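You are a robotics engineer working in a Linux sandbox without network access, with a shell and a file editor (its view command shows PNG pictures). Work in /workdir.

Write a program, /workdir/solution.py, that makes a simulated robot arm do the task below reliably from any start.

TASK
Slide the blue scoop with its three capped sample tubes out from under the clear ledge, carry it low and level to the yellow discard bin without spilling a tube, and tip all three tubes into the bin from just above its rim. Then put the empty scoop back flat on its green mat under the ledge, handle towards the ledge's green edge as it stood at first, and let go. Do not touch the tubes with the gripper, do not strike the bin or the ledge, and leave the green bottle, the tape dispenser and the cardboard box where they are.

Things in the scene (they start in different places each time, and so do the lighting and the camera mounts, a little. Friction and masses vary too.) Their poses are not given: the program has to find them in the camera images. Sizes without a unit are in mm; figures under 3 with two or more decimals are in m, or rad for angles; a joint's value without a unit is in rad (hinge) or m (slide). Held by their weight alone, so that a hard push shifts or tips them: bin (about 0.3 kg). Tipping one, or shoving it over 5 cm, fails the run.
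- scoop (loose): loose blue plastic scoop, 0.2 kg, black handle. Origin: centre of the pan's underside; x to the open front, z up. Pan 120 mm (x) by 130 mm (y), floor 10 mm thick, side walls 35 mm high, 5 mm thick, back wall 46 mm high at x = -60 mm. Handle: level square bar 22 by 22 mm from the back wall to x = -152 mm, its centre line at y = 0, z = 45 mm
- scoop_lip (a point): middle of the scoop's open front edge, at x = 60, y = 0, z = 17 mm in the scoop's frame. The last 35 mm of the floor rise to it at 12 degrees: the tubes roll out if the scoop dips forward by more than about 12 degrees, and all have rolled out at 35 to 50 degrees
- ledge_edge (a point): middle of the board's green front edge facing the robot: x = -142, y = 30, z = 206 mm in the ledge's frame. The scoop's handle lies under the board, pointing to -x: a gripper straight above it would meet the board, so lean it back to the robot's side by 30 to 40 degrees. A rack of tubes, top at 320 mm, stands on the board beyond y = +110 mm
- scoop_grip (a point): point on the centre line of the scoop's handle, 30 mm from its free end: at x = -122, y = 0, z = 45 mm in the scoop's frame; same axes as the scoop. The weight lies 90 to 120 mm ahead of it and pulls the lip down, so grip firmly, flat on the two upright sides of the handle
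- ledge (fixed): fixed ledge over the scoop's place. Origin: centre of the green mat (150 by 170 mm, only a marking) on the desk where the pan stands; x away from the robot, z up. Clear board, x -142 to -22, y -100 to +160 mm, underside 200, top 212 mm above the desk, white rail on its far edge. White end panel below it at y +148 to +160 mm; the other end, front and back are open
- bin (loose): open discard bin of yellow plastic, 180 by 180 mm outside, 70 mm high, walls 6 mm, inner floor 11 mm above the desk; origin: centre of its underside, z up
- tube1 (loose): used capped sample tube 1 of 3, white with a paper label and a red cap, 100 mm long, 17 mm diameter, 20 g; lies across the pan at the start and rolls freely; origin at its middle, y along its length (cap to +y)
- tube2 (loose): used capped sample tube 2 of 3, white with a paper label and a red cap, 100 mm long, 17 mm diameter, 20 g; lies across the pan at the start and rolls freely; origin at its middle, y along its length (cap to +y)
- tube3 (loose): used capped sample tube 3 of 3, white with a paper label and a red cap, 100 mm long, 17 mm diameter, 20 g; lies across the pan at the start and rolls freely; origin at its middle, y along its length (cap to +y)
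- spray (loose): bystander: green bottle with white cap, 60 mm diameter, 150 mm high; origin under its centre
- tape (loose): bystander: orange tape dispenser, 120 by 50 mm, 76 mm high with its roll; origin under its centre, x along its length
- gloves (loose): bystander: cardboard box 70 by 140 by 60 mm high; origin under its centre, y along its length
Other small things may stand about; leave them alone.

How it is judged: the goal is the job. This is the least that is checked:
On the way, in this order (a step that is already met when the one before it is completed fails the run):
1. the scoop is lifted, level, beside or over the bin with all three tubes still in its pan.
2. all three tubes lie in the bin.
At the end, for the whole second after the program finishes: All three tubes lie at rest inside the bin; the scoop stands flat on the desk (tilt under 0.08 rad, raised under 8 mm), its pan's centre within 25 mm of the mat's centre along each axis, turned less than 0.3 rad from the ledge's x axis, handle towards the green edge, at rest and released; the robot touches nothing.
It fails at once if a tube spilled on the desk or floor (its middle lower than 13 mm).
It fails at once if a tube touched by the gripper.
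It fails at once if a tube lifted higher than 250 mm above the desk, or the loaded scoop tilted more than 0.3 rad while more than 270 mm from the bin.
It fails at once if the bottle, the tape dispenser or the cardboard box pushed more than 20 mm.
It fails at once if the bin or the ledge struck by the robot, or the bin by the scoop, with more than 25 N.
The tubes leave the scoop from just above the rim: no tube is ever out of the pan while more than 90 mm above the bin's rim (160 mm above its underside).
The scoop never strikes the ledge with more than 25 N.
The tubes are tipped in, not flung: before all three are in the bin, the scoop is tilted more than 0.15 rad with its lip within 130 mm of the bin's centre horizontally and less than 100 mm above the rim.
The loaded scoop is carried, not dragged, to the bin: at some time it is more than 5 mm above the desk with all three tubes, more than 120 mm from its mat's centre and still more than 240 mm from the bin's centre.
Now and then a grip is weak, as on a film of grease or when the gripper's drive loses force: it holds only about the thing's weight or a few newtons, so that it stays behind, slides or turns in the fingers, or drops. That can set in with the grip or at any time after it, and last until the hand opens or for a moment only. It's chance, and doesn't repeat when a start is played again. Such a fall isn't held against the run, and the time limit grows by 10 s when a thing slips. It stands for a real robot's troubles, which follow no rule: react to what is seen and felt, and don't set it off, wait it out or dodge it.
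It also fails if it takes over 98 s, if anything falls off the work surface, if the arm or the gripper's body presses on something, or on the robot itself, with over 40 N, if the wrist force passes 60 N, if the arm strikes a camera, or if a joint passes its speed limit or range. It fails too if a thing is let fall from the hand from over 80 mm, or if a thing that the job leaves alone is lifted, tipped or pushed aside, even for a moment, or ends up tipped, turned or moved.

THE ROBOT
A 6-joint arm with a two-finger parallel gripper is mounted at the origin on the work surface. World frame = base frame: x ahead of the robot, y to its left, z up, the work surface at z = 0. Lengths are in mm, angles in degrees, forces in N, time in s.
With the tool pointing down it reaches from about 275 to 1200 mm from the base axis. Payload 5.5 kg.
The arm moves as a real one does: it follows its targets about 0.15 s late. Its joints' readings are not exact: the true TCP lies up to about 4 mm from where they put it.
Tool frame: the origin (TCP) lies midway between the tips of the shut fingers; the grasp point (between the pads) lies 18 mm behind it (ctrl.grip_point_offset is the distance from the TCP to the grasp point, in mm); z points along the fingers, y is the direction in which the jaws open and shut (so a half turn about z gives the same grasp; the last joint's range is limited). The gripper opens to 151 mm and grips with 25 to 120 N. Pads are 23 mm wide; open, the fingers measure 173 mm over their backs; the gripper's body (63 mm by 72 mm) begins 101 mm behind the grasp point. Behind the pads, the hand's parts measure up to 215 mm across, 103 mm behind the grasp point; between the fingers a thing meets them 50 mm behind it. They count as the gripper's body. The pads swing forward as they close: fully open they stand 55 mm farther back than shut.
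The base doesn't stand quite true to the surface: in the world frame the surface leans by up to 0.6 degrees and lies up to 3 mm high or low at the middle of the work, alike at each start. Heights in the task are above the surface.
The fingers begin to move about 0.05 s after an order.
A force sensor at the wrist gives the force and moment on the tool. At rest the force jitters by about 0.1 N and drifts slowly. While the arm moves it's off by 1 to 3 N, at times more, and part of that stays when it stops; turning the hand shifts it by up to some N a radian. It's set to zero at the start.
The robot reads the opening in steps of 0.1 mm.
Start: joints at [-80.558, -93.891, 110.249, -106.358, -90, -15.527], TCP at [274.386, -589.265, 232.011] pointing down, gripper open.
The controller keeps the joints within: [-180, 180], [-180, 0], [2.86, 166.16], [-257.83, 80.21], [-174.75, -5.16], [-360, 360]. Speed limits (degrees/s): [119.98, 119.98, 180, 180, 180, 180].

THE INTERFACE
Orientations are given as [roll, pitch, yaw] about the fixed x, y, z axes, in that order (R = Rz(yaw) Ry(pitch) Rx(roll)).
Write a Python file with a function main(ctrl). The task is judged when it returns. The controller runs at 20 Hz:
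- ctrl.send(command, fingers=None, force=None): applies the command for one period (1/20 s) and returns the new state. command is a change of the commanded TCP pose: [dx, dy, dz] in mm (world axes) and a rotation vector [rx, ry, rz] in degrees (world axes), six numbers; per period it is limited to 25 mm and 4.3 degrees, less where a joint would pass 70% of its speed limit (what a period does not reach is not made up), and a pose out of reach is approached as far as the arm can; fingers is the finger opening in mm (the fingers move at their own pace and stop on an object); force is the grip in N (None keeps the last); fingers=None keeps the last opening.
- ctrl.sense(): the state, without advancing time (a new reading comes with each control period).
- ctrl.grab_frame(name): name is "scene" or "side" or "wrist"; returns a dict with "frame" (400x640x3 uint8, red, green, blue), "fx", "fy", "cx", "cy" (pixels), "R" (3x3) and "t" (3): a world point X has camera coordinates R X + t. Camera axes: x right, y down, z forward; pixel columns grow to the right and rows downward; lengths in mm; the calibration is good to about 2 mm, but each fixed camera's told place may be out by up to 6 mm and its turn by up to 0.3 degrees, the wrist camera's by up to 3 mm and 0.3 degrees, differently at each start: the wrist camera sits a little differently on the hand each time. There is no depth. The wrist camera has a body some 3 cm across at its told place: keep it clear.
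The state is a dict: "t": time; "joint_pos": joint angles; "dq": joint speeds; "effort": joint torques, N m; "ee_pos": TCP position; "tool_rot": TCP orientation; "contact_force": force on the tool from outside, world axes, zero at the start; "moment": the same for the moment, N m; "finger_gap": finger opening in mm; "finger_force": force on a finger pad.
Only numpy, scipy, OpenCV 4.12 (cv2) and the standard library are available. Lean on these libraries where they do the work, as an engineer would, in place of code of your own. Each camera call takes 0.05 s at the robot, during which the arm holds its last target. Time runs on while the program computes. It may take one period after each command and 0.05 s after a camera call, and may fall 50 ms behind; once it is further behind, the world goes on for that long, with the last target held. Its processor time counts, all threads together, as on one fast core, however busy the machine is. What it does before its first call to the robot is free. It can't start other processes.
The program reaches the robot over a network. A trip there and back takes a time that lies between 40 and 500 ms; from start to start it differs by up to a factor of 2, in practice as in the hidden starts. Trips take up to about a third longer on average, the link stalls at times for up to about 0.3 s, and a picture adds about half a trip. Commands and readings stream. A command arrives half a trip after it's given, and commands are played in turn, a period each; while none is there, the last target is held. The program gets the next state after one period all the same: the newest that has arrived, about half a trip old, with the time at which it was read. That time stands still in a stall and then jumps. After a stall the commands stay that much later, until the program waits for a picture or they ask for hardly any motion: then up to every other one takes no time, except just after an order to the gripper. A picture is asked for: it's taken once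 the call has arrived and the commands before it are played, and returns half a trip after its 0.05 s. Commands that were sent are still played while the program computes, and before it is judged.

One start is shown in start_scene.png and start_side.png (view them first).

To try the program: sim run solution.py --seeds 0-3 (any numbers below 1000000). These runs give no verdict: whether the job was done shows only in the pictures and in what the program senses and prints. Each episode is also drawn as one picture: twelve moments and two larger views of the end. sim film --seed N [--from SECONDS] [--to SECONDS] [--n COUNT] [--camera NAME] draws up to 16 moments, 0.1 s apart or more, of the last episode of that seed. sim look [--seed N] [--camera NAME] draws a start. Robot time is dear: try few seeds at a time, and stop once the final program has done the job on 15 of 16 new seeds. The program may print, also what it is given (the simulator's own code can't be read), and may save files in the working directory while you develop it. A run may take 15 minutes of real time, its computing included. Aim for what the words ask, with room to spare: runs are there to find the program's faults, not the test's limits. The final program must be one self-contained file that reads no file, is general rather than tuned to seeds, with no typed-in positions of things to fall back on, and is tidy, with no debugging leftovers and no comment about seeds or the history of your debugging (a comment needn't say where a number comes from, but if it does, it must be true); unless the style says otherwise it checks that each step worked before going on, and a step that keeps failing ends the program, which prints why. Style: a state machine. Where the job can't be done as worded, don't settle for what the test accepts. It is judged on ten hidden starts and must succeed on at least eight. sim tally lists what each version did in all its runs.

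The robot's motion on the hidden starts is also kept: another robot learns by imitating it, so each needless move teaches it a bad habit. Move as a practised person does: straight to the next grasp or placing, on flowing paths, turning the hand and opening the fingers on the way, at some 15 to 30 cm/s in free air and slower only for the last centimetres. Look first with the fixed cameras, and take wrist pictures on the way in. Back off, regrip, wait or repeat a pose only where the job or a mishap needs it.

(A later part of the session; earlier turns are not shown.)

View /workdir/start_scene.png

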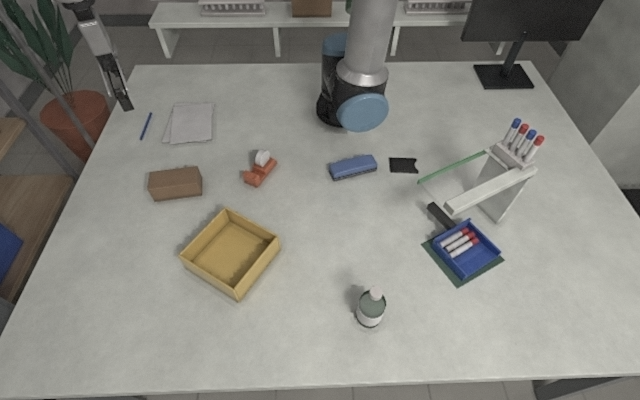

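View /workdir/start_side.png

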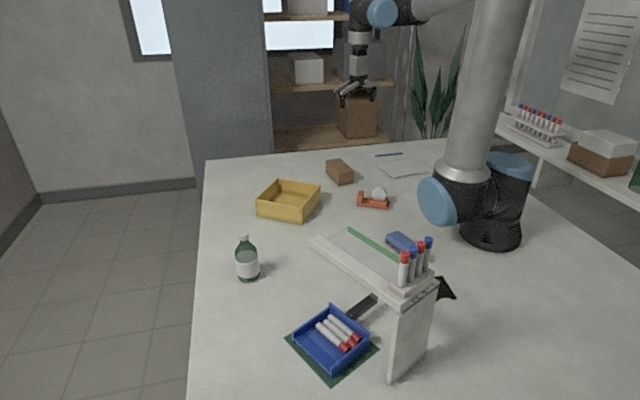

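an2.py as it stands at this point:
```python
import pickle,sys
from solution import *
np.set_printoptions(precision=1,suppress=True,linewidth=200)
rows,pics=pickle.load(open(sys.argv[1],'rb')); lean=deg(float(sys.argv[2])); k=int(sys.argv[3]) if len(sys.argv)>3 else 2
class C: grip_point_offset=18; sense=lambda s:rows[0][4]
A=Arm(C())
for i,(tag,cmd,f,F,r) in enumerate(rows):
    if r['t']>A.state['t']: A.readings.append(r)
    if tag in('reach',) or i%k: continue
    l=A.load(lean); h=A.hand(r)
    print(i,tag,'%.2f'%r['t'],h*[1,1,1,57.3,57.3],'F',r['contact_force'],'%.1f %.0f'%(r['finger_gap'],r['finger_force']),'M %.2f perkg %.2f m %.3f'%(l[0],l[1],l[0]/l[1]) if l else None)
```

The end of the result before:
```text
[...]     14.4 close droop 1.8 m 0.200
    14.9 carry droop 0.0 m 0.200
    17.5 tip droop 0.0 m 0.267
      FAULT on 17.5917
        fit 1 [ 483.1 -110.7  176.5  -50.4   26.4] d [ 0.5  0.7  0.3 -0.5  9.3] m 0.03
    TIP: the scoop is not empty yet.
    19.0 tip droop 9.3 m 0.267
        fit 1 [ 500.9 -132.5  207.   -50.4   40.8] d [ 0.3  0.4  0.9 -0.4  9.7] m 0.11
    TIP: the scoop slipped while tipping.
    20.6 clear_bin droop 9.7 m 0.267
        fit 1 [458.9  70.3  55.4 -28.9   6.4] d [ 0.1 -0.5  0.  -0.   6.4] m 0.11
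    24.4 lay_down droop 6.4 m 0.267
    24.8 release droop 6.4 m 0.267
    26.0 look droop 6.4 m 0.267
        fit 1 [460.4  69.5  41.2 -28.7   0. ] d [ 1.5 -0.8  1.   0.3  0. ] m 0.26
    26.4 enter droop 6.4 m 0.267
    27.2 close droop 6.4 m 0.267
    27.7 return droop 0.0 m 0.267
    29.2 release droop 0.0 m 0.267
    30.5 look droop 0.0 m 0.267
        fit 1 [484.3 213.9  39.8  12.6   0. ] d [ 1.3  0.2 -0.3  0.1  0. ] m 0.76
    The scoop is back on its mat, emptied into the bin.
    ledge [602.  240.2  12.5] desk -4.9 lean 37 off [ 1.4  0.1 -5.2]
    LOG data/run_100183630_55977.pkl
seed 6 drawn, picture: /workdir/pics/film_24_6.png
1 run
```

```bash
cd /workdir; python3 an2.py data/run_100183630_55977.pkl 37 1 | awk '($3>5.9 && $3<7.2)||($3>10.5 && $3<11.7)||($3>14.6&&$3<15.8)'; sim film --seed 6 --from 17.4 --to 25 --n 16
```

View /workdir/pics/film_23_5.png

View /workdir/pics/film_24_6.png

```text
99 close 5.95 [490.7 226.1  40.5  10.6  37. ] F [ 1.4 -3.2  0.7] 30.4 0 M -0.09 perkg 3.38 m -0.026
100 close 5.99 [490.8 226.2  40.3  10.6  37. ] F [ 1.1 -3.1  0.8] 23.7 0 M -0.07 perkg 3.38 m -0.022
101 close 6.04 [491.2 226.2  40.4  10.6  37. ] F [ 0.3 -3.5  6.1] 18.2 111 M -0.10 perkg 3.44 m -0.030
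102 close 6.10 [491.4 226.3  40.6  10.6  37.1] F [-0.6 -3.5  6.2] 17.8 122 M -1.21 perkg 3.35 m -0.361
103 carry 6.19 [491.5 226.2  40.5  10.6  37.1] F [-0.9 -3.5  6.1] 17.8 122 M -0.86 perkg 3.33 m -0.259
104 carry 6.25 [491.4 226.2  40.4  10.6  37. ] F [ 1.1 -3.   3.4] 17.8 122 M -0.86 perkg 3.35 m -0.256
105 carry 6.30 [491.4 226.3  40.4  10.6  37. ] F [ 1.3 -2.7  3. ] 17.8 122 M -0.64 perkg 3.37 m -0.190
106 carry 6.32 [491.4 226.2  40.4  10.6  37. ] F [ 2.2 -2.6  2.5] 17.8 122 M -0.69 perkg 3.42 m -0.203
107 carry 6.39 [491.3 226.3  40.6  10.6  37. ] F [ 1.7 -3.   1.1] 17.8 121 M -0.72 perkg 3.35 m -0.216
108 carry 6.45 [491.2 226.2  41.3  10.6  37. ] F [ 1.2 -3.4 -1.1] 17.8 121 M -0.30 perkg 3.40 m -0.087
109 carry 6.50 [491.  226.   42.3  10.6  37. ] F [ 0.8 -3.2 -1.3] 17.8 121 M 0.32 perkg 3.40 m 0.094
110 carry 6.54 [490.9 225.9  43.4  10.5  37. ] F [ 0.8 -3.2 -1.2] 17.8 121 M 0.36 perkg 3.42 m 0.104
111 carry 6.60 [490.7 225.   45.1  10.2  37. ] F [ 1.4 -3.1 -1.3] 17.8 120 M 0.34 perkg 3.37 m 0.102
112 carry 6.65 [490.3 223.3  47.    9.7  37. ] F [ 0.6 -3.  -1.6] 17.8 119 M 0.36 perkg 3.35 m 0.106
113 carry 6.70 [489.7 220.6  49.    8.8  37. ] F [ 1.5 -2.6 -1.2] 18.2 108 M 0.39 perkg 3.32 m 0.116
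114 carry 6.73 [489.2 218.3  50.3   8.1  37. ] F [ 1.6 -2.1 -0.3] 18.2 107 M 0.32 perkg 3.32 m 0.098
115 carry 6.80 [487.8 212.5  52.4   6.3  36.9] F [ 1.3 -3.  -1.1] 17.7 125 M 0.35 perkg 3.22 m 0.110
116 carry 6.84 [486.6 208.1  53.1   4.9  36.9] F [ 1.4 -3.5 -1.4] 17.7 125 M 0.96 perkg 3.20 m 0.299
117 carry 6.90 [485.  201.5  53.8   2.9  36.9] F [ 0.6 -4.5 -1.8] 17.7 125 M 0.99 perkg 3.31 m 0.300
118 carry 6.94 [483.8 196.7  54.1   1.4  36.9] F [ 0.7 -3.6 -1.2] 17.7 125 M 1.00 perkg 3.30 m 0.303
119 carry 6.99 [482.7 192.1  54.3  -0.   36.9] F [-0.2 -4.7 -1.7] 17.7 125 M 1.00 perkg 3.38 m 0.297
120 carry 7.04 [481.9 189.3  54.4  -0.9  36.9] F [-0.3 -4.2 -1.8] 17.7 125 M 1.04 perkg 3.40 m 0.306
121 carry 7.10 [481.5 187.5  54.5  -1.5  36.9] F [ 0.  -4.1 -1.9] 17.7 125 M 1.02 perkg 3.39 m 0.302
122 carry 7.15 [481.3 186.7  54.6  -1.7  36.9] F [ 0.5 -4.2 -2. ] 17.7 125 M 0.99 perkg 3.38 m 0.294
181 close 10.62 [481.1 185.9  40.2  -2.1  37. ] F [ 0.7 -3.8  1.4] 23.7 0 None
182 close 10.68 [481.3 185.9  40.3  -2.1  37. ] F [-0.4 -4.1  6.6] 18.2 112 None
183 close 10.72 [481.6 185.9  40.4  -2.1  37. ] F [-1.5 -4.1  6.8] 17.8 121 M -1.25 perkg 3.40 m -0.369
184 carry 10.78 [481.7 185.9  40.5  -2.1  37.1] F [-1.6 -4.   6.7] 17.8 121 M -0.89 perkg 3.31 m -0.268
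185 carry 10.83 [481.7 185.9  40.5  -2.1  37.1] F [ 1.  -3.5  2.4] 17.8 121 M -0.88 perkg 3.36 m -0.262
186 carry 10.88 [481.7 185.9  40.3  -2.1  37. ] F [ 0.1 -3.8  3.6] 17.8 121 M -0.53 perkg 3.32 m -0.159
187 carry 10.93 [481.6 185.9  40.3  -2.1  37. ] F [ 0.6 -3.9  2.1] 19.7 67 M -0.64 perkg 3.37 m -0.189
188 carry 10.97 [481.5 185.9  40.2  -2.1  37. ] F [ 0.7 -4.   1.9] 20.3 51 M -0.38 perkg 3.37 m -0.112
189 carry 11.03 [481.5 185.9  40.3  -2.1  37. ] F [ 0.6 -3.9  1.8] 20.4 49 M -0.41 perkg 3.39 m -0.120
190 carry 11.07 [481.4 185.9  40.6  -2.1  37. ] F [ 0.2 -4.  -0.7] 20.4 49 M -0.37 perkg 3.39 m -0.109
191 carry 11.12 [481.3 185.8  41.2  -2.1  37. ] F [ 0.6 -3.8 -0.7] 20.4 49 M 0.26 perkg 3.39 m 0.077
192 carry 11.18 [481.1 185.7  42.7  -2.1  37. ] F [ 1.  -4.2 -0.1] 20.4 49 M 0.26 perkg 3.46 m 0.076
193 carry 11.22 [481.1 185.5  43.7  -2.2  37. ] F [ 1.2 -3.8  0.2] 20.4 49 M 0.24 perkg 3.37 m 0.072
194 carry 11.26 [481.1 185.4  44.5  -2.2  37. ] F [ 1.1 -3.7 -0.3] 20.4 48 M 0.25 perkg 3.34 m 0.074
195 carry 11.57 [481.  185.1  45.6  -2.3  37. ] F [ 1.1 -4.  -0.4] 20.4 48 None
196 lay_down 11.62 [481.  185.1  45.6  -2.3  37. ] F [ 1.  -3.7 -0.5] 20.4 48 None
197 lay_down 11.66 [481.  185.1  45.6  -2.3  37. ] F [ 1.1 -3.9 -0.4] 20.4 48 M 0.26 perkg 3.35 m 0.077
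253 close 14.82 [481.5 185.2  40.3  -2.3  37. ] F [-0.2 -4.3  6.3] 19.0 90 None
254 close 14.89 [481.8 185.2  40.5  -2.3  37.1] F [-1.4 -4.   6.9] 17.8 121 None
255 carry 14.93 [481.8 185.2  40.5  -2.3  37.1] F [-1.3 -4.1  6.8] 17.8 121 M -0.89 perkg 3.33 m -0.268
256 carry 14.99 [481.9 185.2  40.5  -2.3  37.1] F [-1.3 -4.   6.9] 17.8 121 M -0.90 perkg 3.36 m -0.269
257 carry 15.04 [481.9 185.1  40.5  -2.3  37.1] F [-1.4 -4.1  6.9] 17.8 121 M -0.91 perkg 3.36 m -0.271
258 carry 15.06 [481.9 185.2  40.5  -2.3  37.1] F [-1.2 -4.3  6.8] 17.8 121 M -0.91 perkg 3.40 m -0.267
259 carry 15.13 [481.9 185.1  40.5  -2.3  37.1] F [-1.  -4.2  6.9] 17.8 121 M -0.90 perkg 3.33 m -0.268
260 carry 15.18 [481.9 185.2  40.5  -2.3  37.1] F [-1.3 -4.4  6.8] 17.8 121 M -0.91 perkg 3.37 m -0.271
261 carry 15.23 [481.9 185.1  40.5  -2.3  37.1] F [-0.7 -4.6  6.7] 17.8 121 M -0.90 perkg 3.37 m -0.268
262 carry 15.28 [481.9 185.2  40.5  -2.3  37.1] F [ 1.7 -4.2  4.1] 17.8 121 M -0.96 perkg 3.36 m -0.285
263 carry 15.33 [481.8 185.2  40.9  -2.3  37. ] F [ 1.4 -4.1  2.2] 17.8 121 M -1.20 perkg 3.39 m -0.355
264 carry 15.39 [481.5 185.1  41.5  -2.3  37. ] F [ 1.  -3.5 -1.4] 17.8 121 M -0.52 perkg 3.36 m -0.154
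265 carry 15.43 [481.2 185.   42.2  -2.3  37. ] F [ 1.2 -3.1 -1.8] 17.8 122 M 0.51 perkg 3.42 m 0.149
266 carry 15.49 [480.7 183.9  44.3  -2.6  36.9] F [ 0.6 -3.7 -2.8] 17.8 122 M 0.78 perkg 3.44 m 0.225
267 carry 15.54 [480.2 182.   46.4  -3.2  36.9] F [ 0.4 -3.5 -2.4] 17.8 122 M 1.01 perkg 3.41 m 0.296
268 carry 15.58 [479.5 179.8  48.2  -3.8  36.9] F [ 0.5 -3.1 -2.7] 17.8 122 M 1.02 perkg 3.35 m 0.306
269 carry 15.62 [478.8 176.7  50.   -4.7  36.9] F [ 0.7 -3.2 -1.7] 17.8 122 M 1.00 perkg 3.33 m 0.299
270 carry 15.68 [477.5 172.2  51.8  -6.   36.9] F [ 1.3 -3.5 -1.6] 17.8 122 M 0.99 perkg 3.25 m 0.305
271 carry 15.73 [475.8 165.9  53.2  -7.8  36.9] F [ 0.6 -3.  -1.5] 17.8 122 M 0.97 perkg 3.26 m 0.299
272 carry 15.79 [473.8 158.9  53.8  -9.8  36.9] F [ 0.6 -4.6 -1. ] 17.8 122 M 0.98 perkg 3.26 m 0.300
picture: /workdir/pics/part_0_6.png
```

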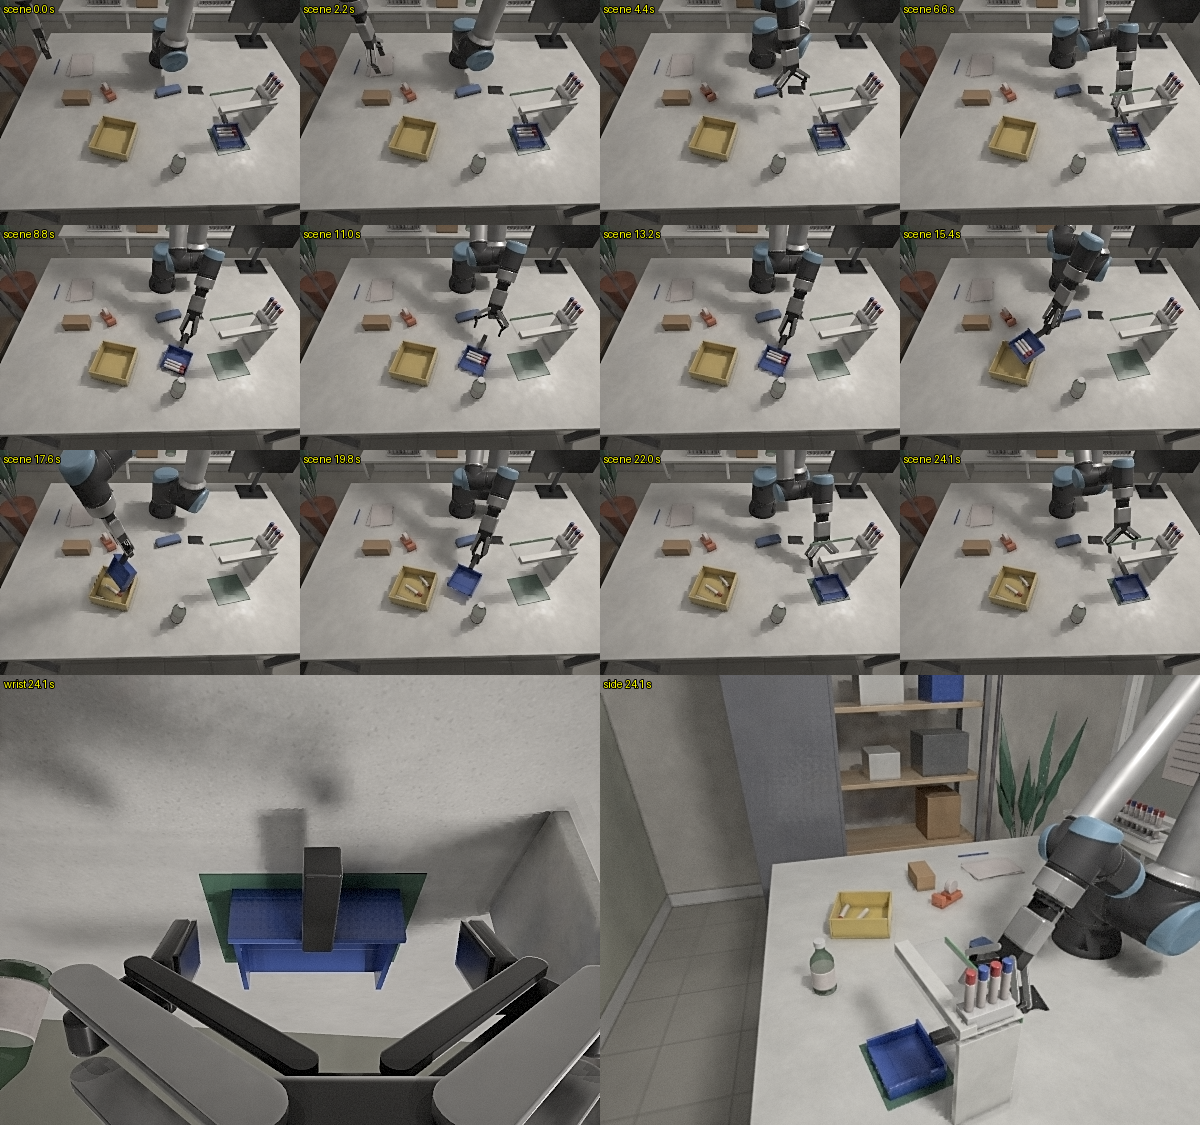

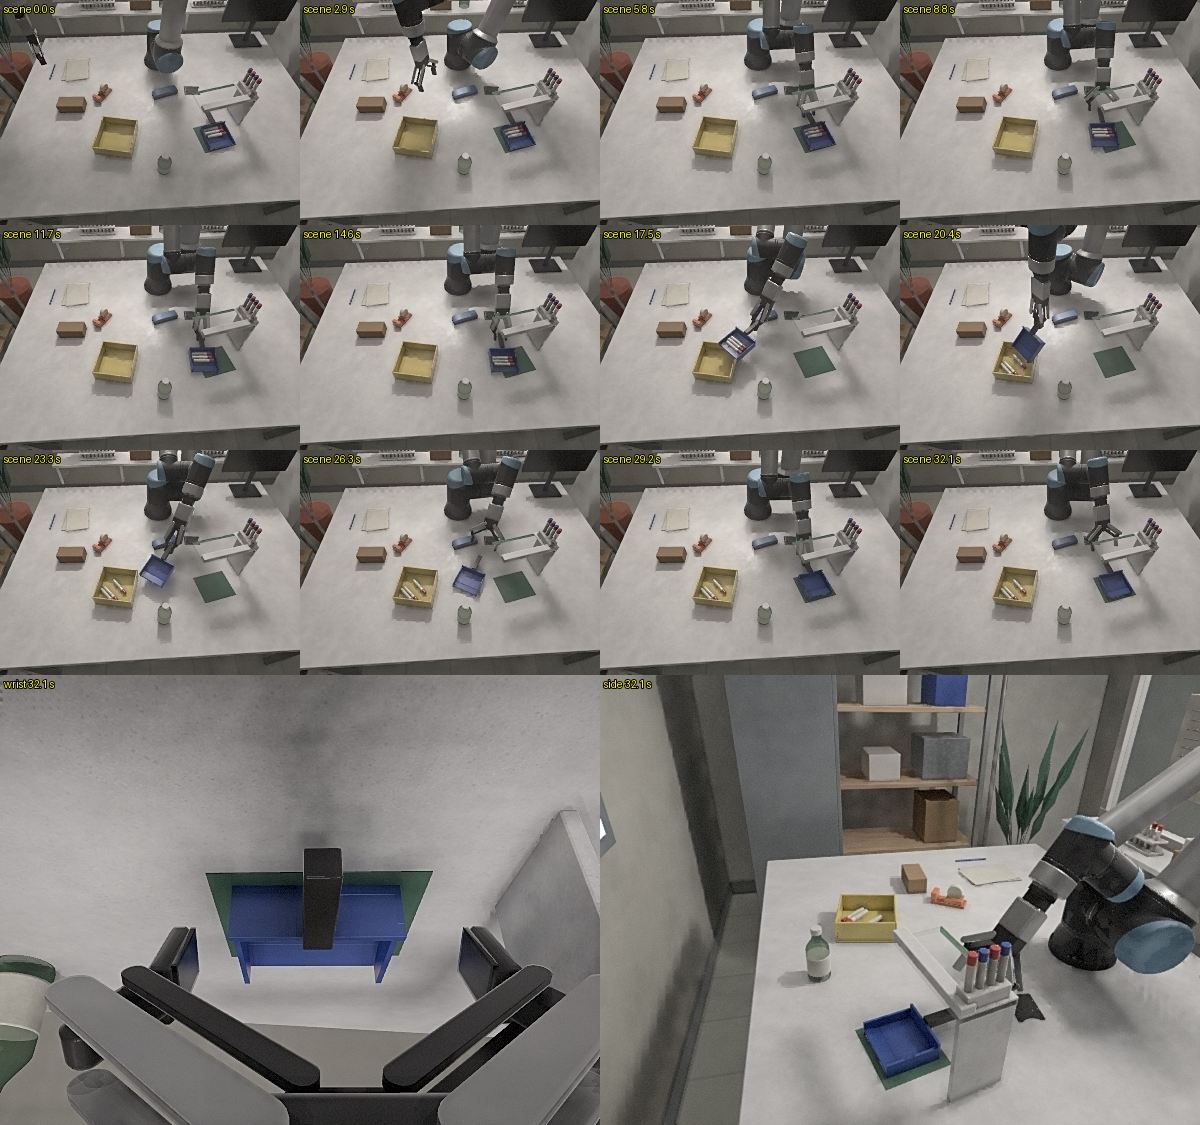

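View /workdir/pics/part_0_6.png

```bash
cd /workdir; sim film --seed 5 --from 7.9 --to 9.4 --n 12 --camera side; python3 an2.py data/run_71309801_89221.pkl 35 1 | awk '($3>7.2 && $3<9.3)'; python3 an2.py data/run_100183630_55977.pkl 37 3 | awk '($3>17.4 && $3<25)'
```

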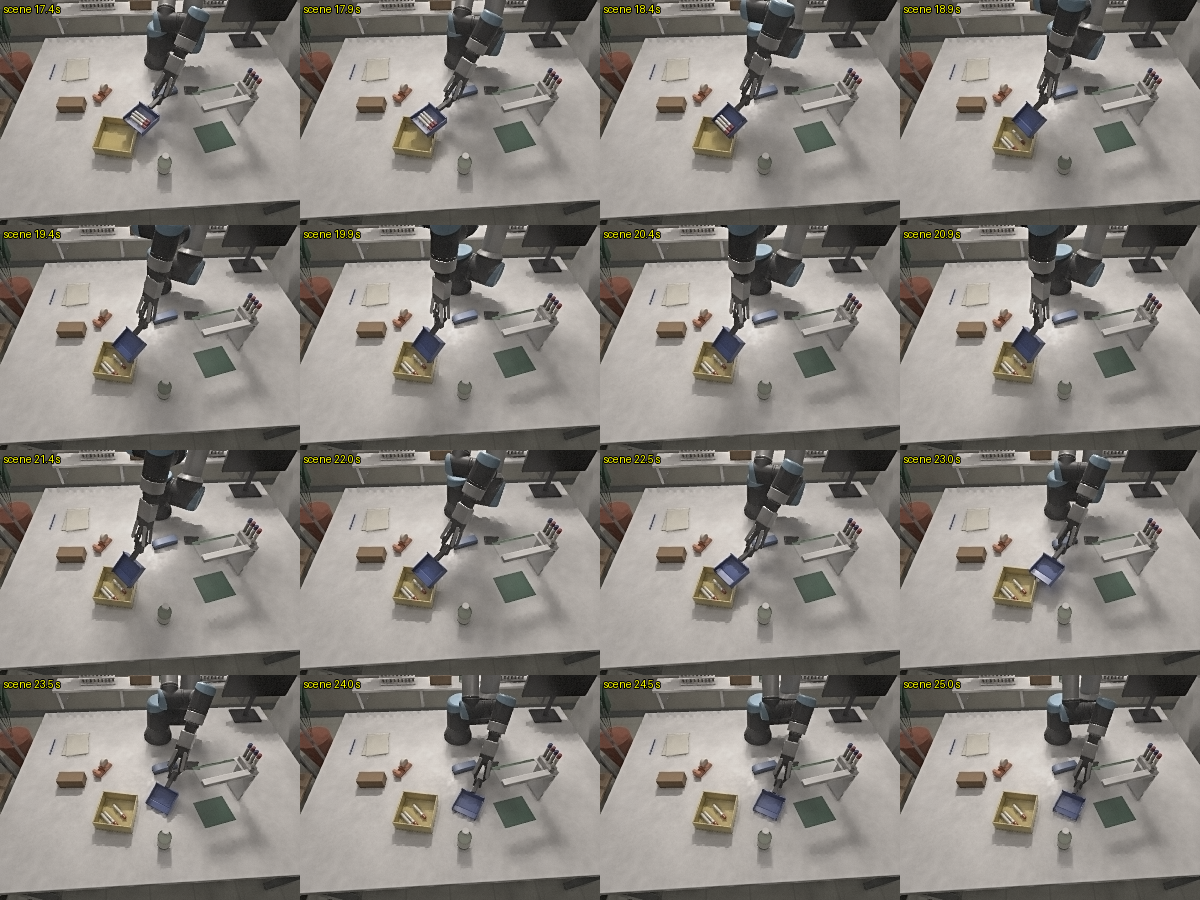

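```text
picture: /workdir/pics/part_1_5.png
117 carry 7.24 [488.9 282.3  37.3   4.7  35.1] F [ 1.1 -2.1  1.8] 18.1 121 M -0.92 perkg 3.28 m -0.282
118 carry 7.29 [488.7 282.3  37.6   4.7  35. ] F [ 0.7 -2.2 -0.4] 18.1 121 M -0.81 perkg 3.25 m -0.249
119 carry 7.34 [488.4 282.2  38.3   4.7  35. ] F [-0.3 -1.9 -2.4] 18.1 121 M -0.05 perkg 3.26 m -0.015
120 carry 7.39 [488.2 281.7  39.6   4.7  35. ] F [ 0.4 -2.2 -3.6] 18.1 121 M 0.58 perkg 3.36 m 0.172
121 carry 7.43 [488.2 280.6  41.1   4.5  34.9] F [ 0.2 -1.4 -2.4] 18.1 121 M 0.89 perkg 3.33 m 0.267
122 carry 7.48 [488.3 278.3  43.1   4.1  34.9] F [ 0.7 -0.8 -2.3] 18.1 121 M 0.81 perkg 3.29 m 0.247
123 carry 7.51 [488.4 276.7  44.3   3.9  34.9] F [ 0.3 -0.7 -2.5] 18.1 121 M 0.77 perkg 3.31 m 0.232
124 carry 7.56 [488.6 272.4  46.4   3.2  34.9] F [ 0.1 -1.1 -1.9] 18.1 121 M 0.82 perkg 3.20 m 0.256
125 carry 7.64 [489.2 262.6  49.3   1.7  35. ] F [ 0.3 -1.3 -2.3] 18.1 121 M 0.79 perkg 3.21 m 0.245
126 carry 7.65 [489.2 261.4  49.5   1.6  35. ] F [ 0.2 -1.5 -2. ] 18.1 121 M 0.79 perkg 3.15 m 0.250
127 carry 7.70 [489.6 254.2  50.4   0.4  35. ] F [ 0.2 -2.2 -2.3] 18.1 121 M 0.74 perkg 3.22 m 0.230
128 carry 7.79 [490.1 239.7  51.1  -1.8  35. ] F [-0.1 -1.6 -1.5] 18.1 121 M 0.78 perkg 3.18 m 0.246
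129 carry 7.83 [490.4 233.   51.2  -2.8  35. ] F [-0.3 -1.9 -2.8] 18.1 121 M 0.79 perkg 3.23 m 0.244
130 carry 7.88 [490.8 224.7  51.3  -4.1  35. ] F [ 1. -2. -2.] 18.1 121 M 0.79 perkg 3.23 m 0.244
131 carry 7.94 [491.1 215.   51.3  -5.5  35. ] F [ 1.1 -1.6 -2.9] 18.1 121 M 0.77 perkg 3.24 m 0.238
132 carry 7.98 [491.4 208.1  51.3  -6.6  35. ] F [ 0.3 -1.6 -2.6] 18.1 121 M 0.76 perkg 3.25 m 0.234
133 carry 8.03 [491.8 199.8  51.3  -7.9  35. ] F [ 0.5 -1.  -2.8] 18.1 121 M 0.76 perkg 3.24 m 0.235
134 carry 8.08 [492.1 191.5  51.3  -9.1  35. ] F [ 0.6 -2.  -2.3] 18.1 121 M 0.77 perkg 3.23 m 0.237
135 carry 8.10 [492.3 188.7  51.3  -9.5  35. ] F [ 0.  -1.5 -2.6] 18.1 121 M 0.76 perkg 3.26 m 0.233
136 carry 8.10 [492.3 188.7  51.3  -9.5  35. ] F [ 0.  -1.5 -2.6] 18.1 121 M 0.76 perkg 3.26 m 0.233
137 carry 8.23 [493.2 166.5  51.3 -12.9  35. ] F [ 0.9 -1.3 -1.6] 21.9 6 None
138 carry 8.29 [493.7 156.8  51.5 -14.4  35. ] F [ 0.7  0.4 -0.9] 21.9 6 None
139 carry 8.34 [494.1 149.   51.5 -15.6  35. ] F [ 0.4 -2.3 -0.8] 21.9 5 M 0.19 perkg 3.22 m 0.060
140 carry 8.39 [494.4 142.9  51.6 -16.5  35. ] F [ 0.5 -1.3 -1.5] 21.9 5 M 0.12 perkg 3.15 m 0.038
141 carry 8.44 [494.6 136.9  51.6 -17.5  35. ] F [ 0.  -0.5 -1.1] 21.9 5 M 0.17 perkg 3.24 m 0.053
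142 carry 8.49 [494.9 130.   51.6 -18.5  35. ] F [ 0.2 -0.4 -1.1] 21.9 5 M 0.20 perkg 3.28 m 0.061
143 carry 8.54 [495.2 122.5  51.6 -19.7  35. ] F [ 0.2  0.1 -0.8] 21.9 5 M 0.17 perkg 3.28 m 0.051
144 carry 8.59 [495.6 114.6  51.6 -20.9  35. ] F [ 0.5  0.1 -0.7] 21.9 5 M 0.18 perkg 3.27 m 0.054
145 carry 8.63 [495.9 107.9  51.6 -21.9  35. ] F [ 0.4 -0.2 -0.9] 21.9 5 M 0.17 perkg 3.25 m 0.051
146 carry 8.68 [496.1 101.1  51.6 -23.   35. ] F [ 0.9 -1.  -1.1] 21.9 5 M 0.16 perkg 3.24 m 0.048
147 carry 8.72 [496.4  94.3  51.6 -24.   35. ] F [ 1.7 -2.5 -0.9] 21.9 5 M 0.15 perkg 3.25 m 0.047
148 carry 8.78 [496.8  85.8  51.6 -25.3  35. ] F [ 1.2 -2.9 -0.5] 21.9 5 M 0.16 perkg 3.14 m 0.051
149 carry 8.83 [496.9  82.3  51.6 -25.8  35. ] F [ 0.8 -2.2 -0.3] 21.9 5 M 0.15 perkg 3.09 m 0.049
150 carry 8.87 [496.9  80.8  51.6 -26.   35. ] F [ 0.7 -2.2 -0.7] 21.9 5 M 0.15 perkg 3.12 m 0.050
151 carry 8.93 [497.   79.2  51.6 -26.3  35. ] F [ 0.2 -1.7 -0.6] 21.9 5 M 0.14 perkg 3.19 m 0.045
152 lay_down 9.28 [497.   78.   51.6 -26.5  35. ] F [ 0.3 -1.  -0.7] 21.9 5 None
153 lay_down 9.28 [497.   78.   51.6 -26.5  35. ] F [ 0.3 -1.  -0.7] 21.9 5 None
306 carry 17.48 [459.4 -54.6 129.6 -45.7  36.9] F [-0.1 -4.6 -2.5] 17.8 122 M 0.98 perkg 3.35 m 0.293
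309 tip 17.63 [464.7 -77.3 129.6 -48.1  36.9] F [-1.3 -5.2 -2.5] 17.8 122 M 0.95 perkg 3.24 m 0.294
312 tip 17.78 [467.7 -90.2 129.6 -49.5  36.9] F [-0.5 -5.2 -1.9] 17.8 122 M 0.93 perkg 3.21 m 0.289
315 tip 17.94 [468.5 -94.3 129.8 -49.9  36.8] F [-1.9 -4.8 -3. ] 18.5 99 M 0.94 perkg 3.30 m 0.285
318 tip 18.09 [469.5 -95.8 133.4 -49.9  35.5] F [-1.2 -4.4 -1.6] 21.9 2 M 0.96 perkg 3.30 m 0.290
321 tip 18.23 [472.1 -98.5 142.4 -49.9  32.2] F [-1.4 -5.  -1.5] 21.9 3 M 0.06 perkg 3.21 m 0.020
324 tip 19.02 [ 482.6 -111.4  176.3  -50.    19.9] F [-1.2 -5.9 -1.3] 21.9 4 None
327 tip 19.15 [ 482.6 -111.4  176.2  -50.    19.9] F [-1.4 -5.5 -1.2] 21.9 5 M -0.17 perkg 2.21 m -0.076
330 tip 19.33 [ 483.  -111.9  177.2  -50.    19.4] F [-1.6 -4.8 -1.7] 21.9 4 M -0.21 perkg 2.21 m -0.095
333 tip 19.48 [ 485.3 -114.6  181.7  -49.9   17.4] F [-2.1 -4.7 -1.6] 21.9 4 M -0.24 perkg 2.16 m -0.110
336 tip 19.63 [ 490.7 -120.8  191.   -49.9   13.2] F [-1.3 -4.5 -1.3] 21.9 4 M -0.18 perkg 1.87 m -0.096
339 tip 19.75 [ 495.3 -126.3  198.2  -49.9    9.9] F [-0.6 -5.5 -1. ] 21.9 4 M -0.13 perkg 1.53 m -0.087
342 tip 20.14 [ 500.6 -132.8  206.   -50.     6. ] F [-1.2 -4.6 -1.9] 21.9 4 None
345 clear_bin 20.82 [ 500.7 -132.9  206.1  -50.     5.9] F [-1.4 -4.8 -1.8] 21.9 4 M -0.19 perkg 1.13 m -0.169
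348 clear_bin 20.97 [ 500.7 -132.9  206.1  -50.     6.2] F [-1.7 -4.7 -1.8] 21.9 3 M -0.12 perkg 1.17 m -0.103
351 clear_bin 21.12 [ 500.8 -133.1  206.   -50.     8.4] F [-0.7 -5.8 -1.7] 21.9 3 M -0.00 perkg 1.36 m -0.002
354 clear_bin 21.27 [ 500.8 -133.   205.9  -50.    12. ] F [-1.5 -4.6 -1.5] 21.9 3 M 0.04 perkg 1.57 m 0.025
357 clear_bin 21.41 [ 499.3 -131.1  203.9  -50.    15.9] F [-1.2 -6.  -0.5] 21.9 2 M 0.07 perkg 1.62 m 0.041
360 clear_bin 21.57 [ 493.6 -124.2  195.   -49.9   20.8] F [-1.2 -5.6 -0.6] 21.9 2 M 0.11 perkg 2.08 m 0.052
363 clear_bin 21.73 [ 487.4 -116.8  183.6  -49.9   25.8] F [-2.1 -4.8  0.3] 21.9 3 M 0.14 perkg 2.51 m 0.054
366 clear_bin 21.88 [ 482.2 -110.3  171.8  -49.9   30.7] F [-1.6 -5.2  0.3] 21.9 3 M 0.09 perkg 2.84 m 0.031
369 clear_bin 22.02 [ 477.9 -105.4  161.3  -49.9   34.7] F [-2.5 -4.5  0.1] 21.9 4 M 0.01 perkg 3.19 m 0.003
372 clear_bin 22.18 [ 473.9 -100.8  150.   -49.9   36.6] F [-1.7 -4.3  1. ] 21.9 3 M -0.02 perkg 3.14 m -0.007
375 clear_bin 22.33 [470.6 -96.7 137.1 -49.9  36.9] F [-2.7 -4.3 -0.5] 21.9 2 M 0.05 perkg 3.39 m 0.015
378 clear_bin 22.47 [467.9 -89.9 131.3 -49.3  37. ] F [-0.6 -5.3 -0.9] 21.9 3 M -0.14 perkg 3.37 m -0.040
381 clear_bin 22.62 [463.7 -73.5 130.1 -47.2  37. ] F [-1.5 -4.3 -0.2] 21.9 3 M 0.03 perkg 3.33 m 0.009
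384 clear_bin 22.78 [458.9 -53.1 130.  -44.6  37. ] F [-0.5 -5.   0.8] 21.9 5 M 0.01 perkg 3.34 m 0.002
387 clear_bin 22.93 [455.2 -34.2 130.1 -42.2  37. ] F [-1.3 -4.7  0.1] 21.9 5 M -0.10 perkg 3.37 m -0.030
390 clear_bin 23.07 [452.5 -14.  130.  -39.7  37. ] F [-1.  -5.7  0.7] 21.9 5 M -0.13 perkg 3.38 m -0.037
393 clear_bin 23.21 [451.5   3.9 130.  -37.5  37. ] F [-0.7 -4.9  0.8] 21.9 4 M -0.23 perkg 3.42 m -0.067
396 clear_bin 23.38 [452.1  23.5 124.5 -35.2  37. ] F [ 1.5 -0.7  0.4] 21.9 5 M 0.19 perkg 3.19 m 0.059
399 clear_bin 23.52 [453.3  35.3 110.3 -33.7  37. ] F [-1.1 -4.4  1.8] 21.9 6 M -0.21 perkg 3.30 m -0.065
402 clear_bin 23.68 [454.7  45.8  91.5 -32.3  37. ] F [-1.3 -5.4  1.6] 21.9 6 M -0.18 perkg 3.35 m -0.055
405 clear_bin 23.83 [456.4  56.6  71.8 -30.9  37. ] F [-1.1 -4.4 -0. ] 21.9 5 M -0.18 perkg 3.42 m -0.052
408 clear_bin 23.98 [457.7  65.7  59.5 -29.6  37. ] F [-0.1 -4.2 -0.3] 21.9 5 M -0.10 perkg 3.54 m -0.027
411 clear_bin 24.13 [458.5  69.8  55.9 -29.   37. ] F [-0.5 -4.8  0.6] 21.9 5 M -0.10 perkg 3.45 m -0.030
414 lay_down 24.53 [458.8  70.9  55.3 -28.9  37. ] F [-0.6 -5.2  0.8] 21.9 5 M -0.16 perkg 3.37 m -0.047
417 lay_down 24.68 [458.8  70.9  54.5 -28.9  37. ] F [-0.8 -4.3  1.2] 21.9 5 M -0.07 perkg 3.33 m -0.021
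420 lay_down 24.84 [458.8  70.9  49.6 -28.9  37. ] F [-0.8 -4.   0.8] 21.9 4 M 0.01 perkg 3.33 m 0.002
423 release 24.98 [458.8  70.9  44.8 -28.9  37. ] F [-1.3 -4.2  4.7] 21.9 5 M 0.05 perkg 3.41 m 0.013
```

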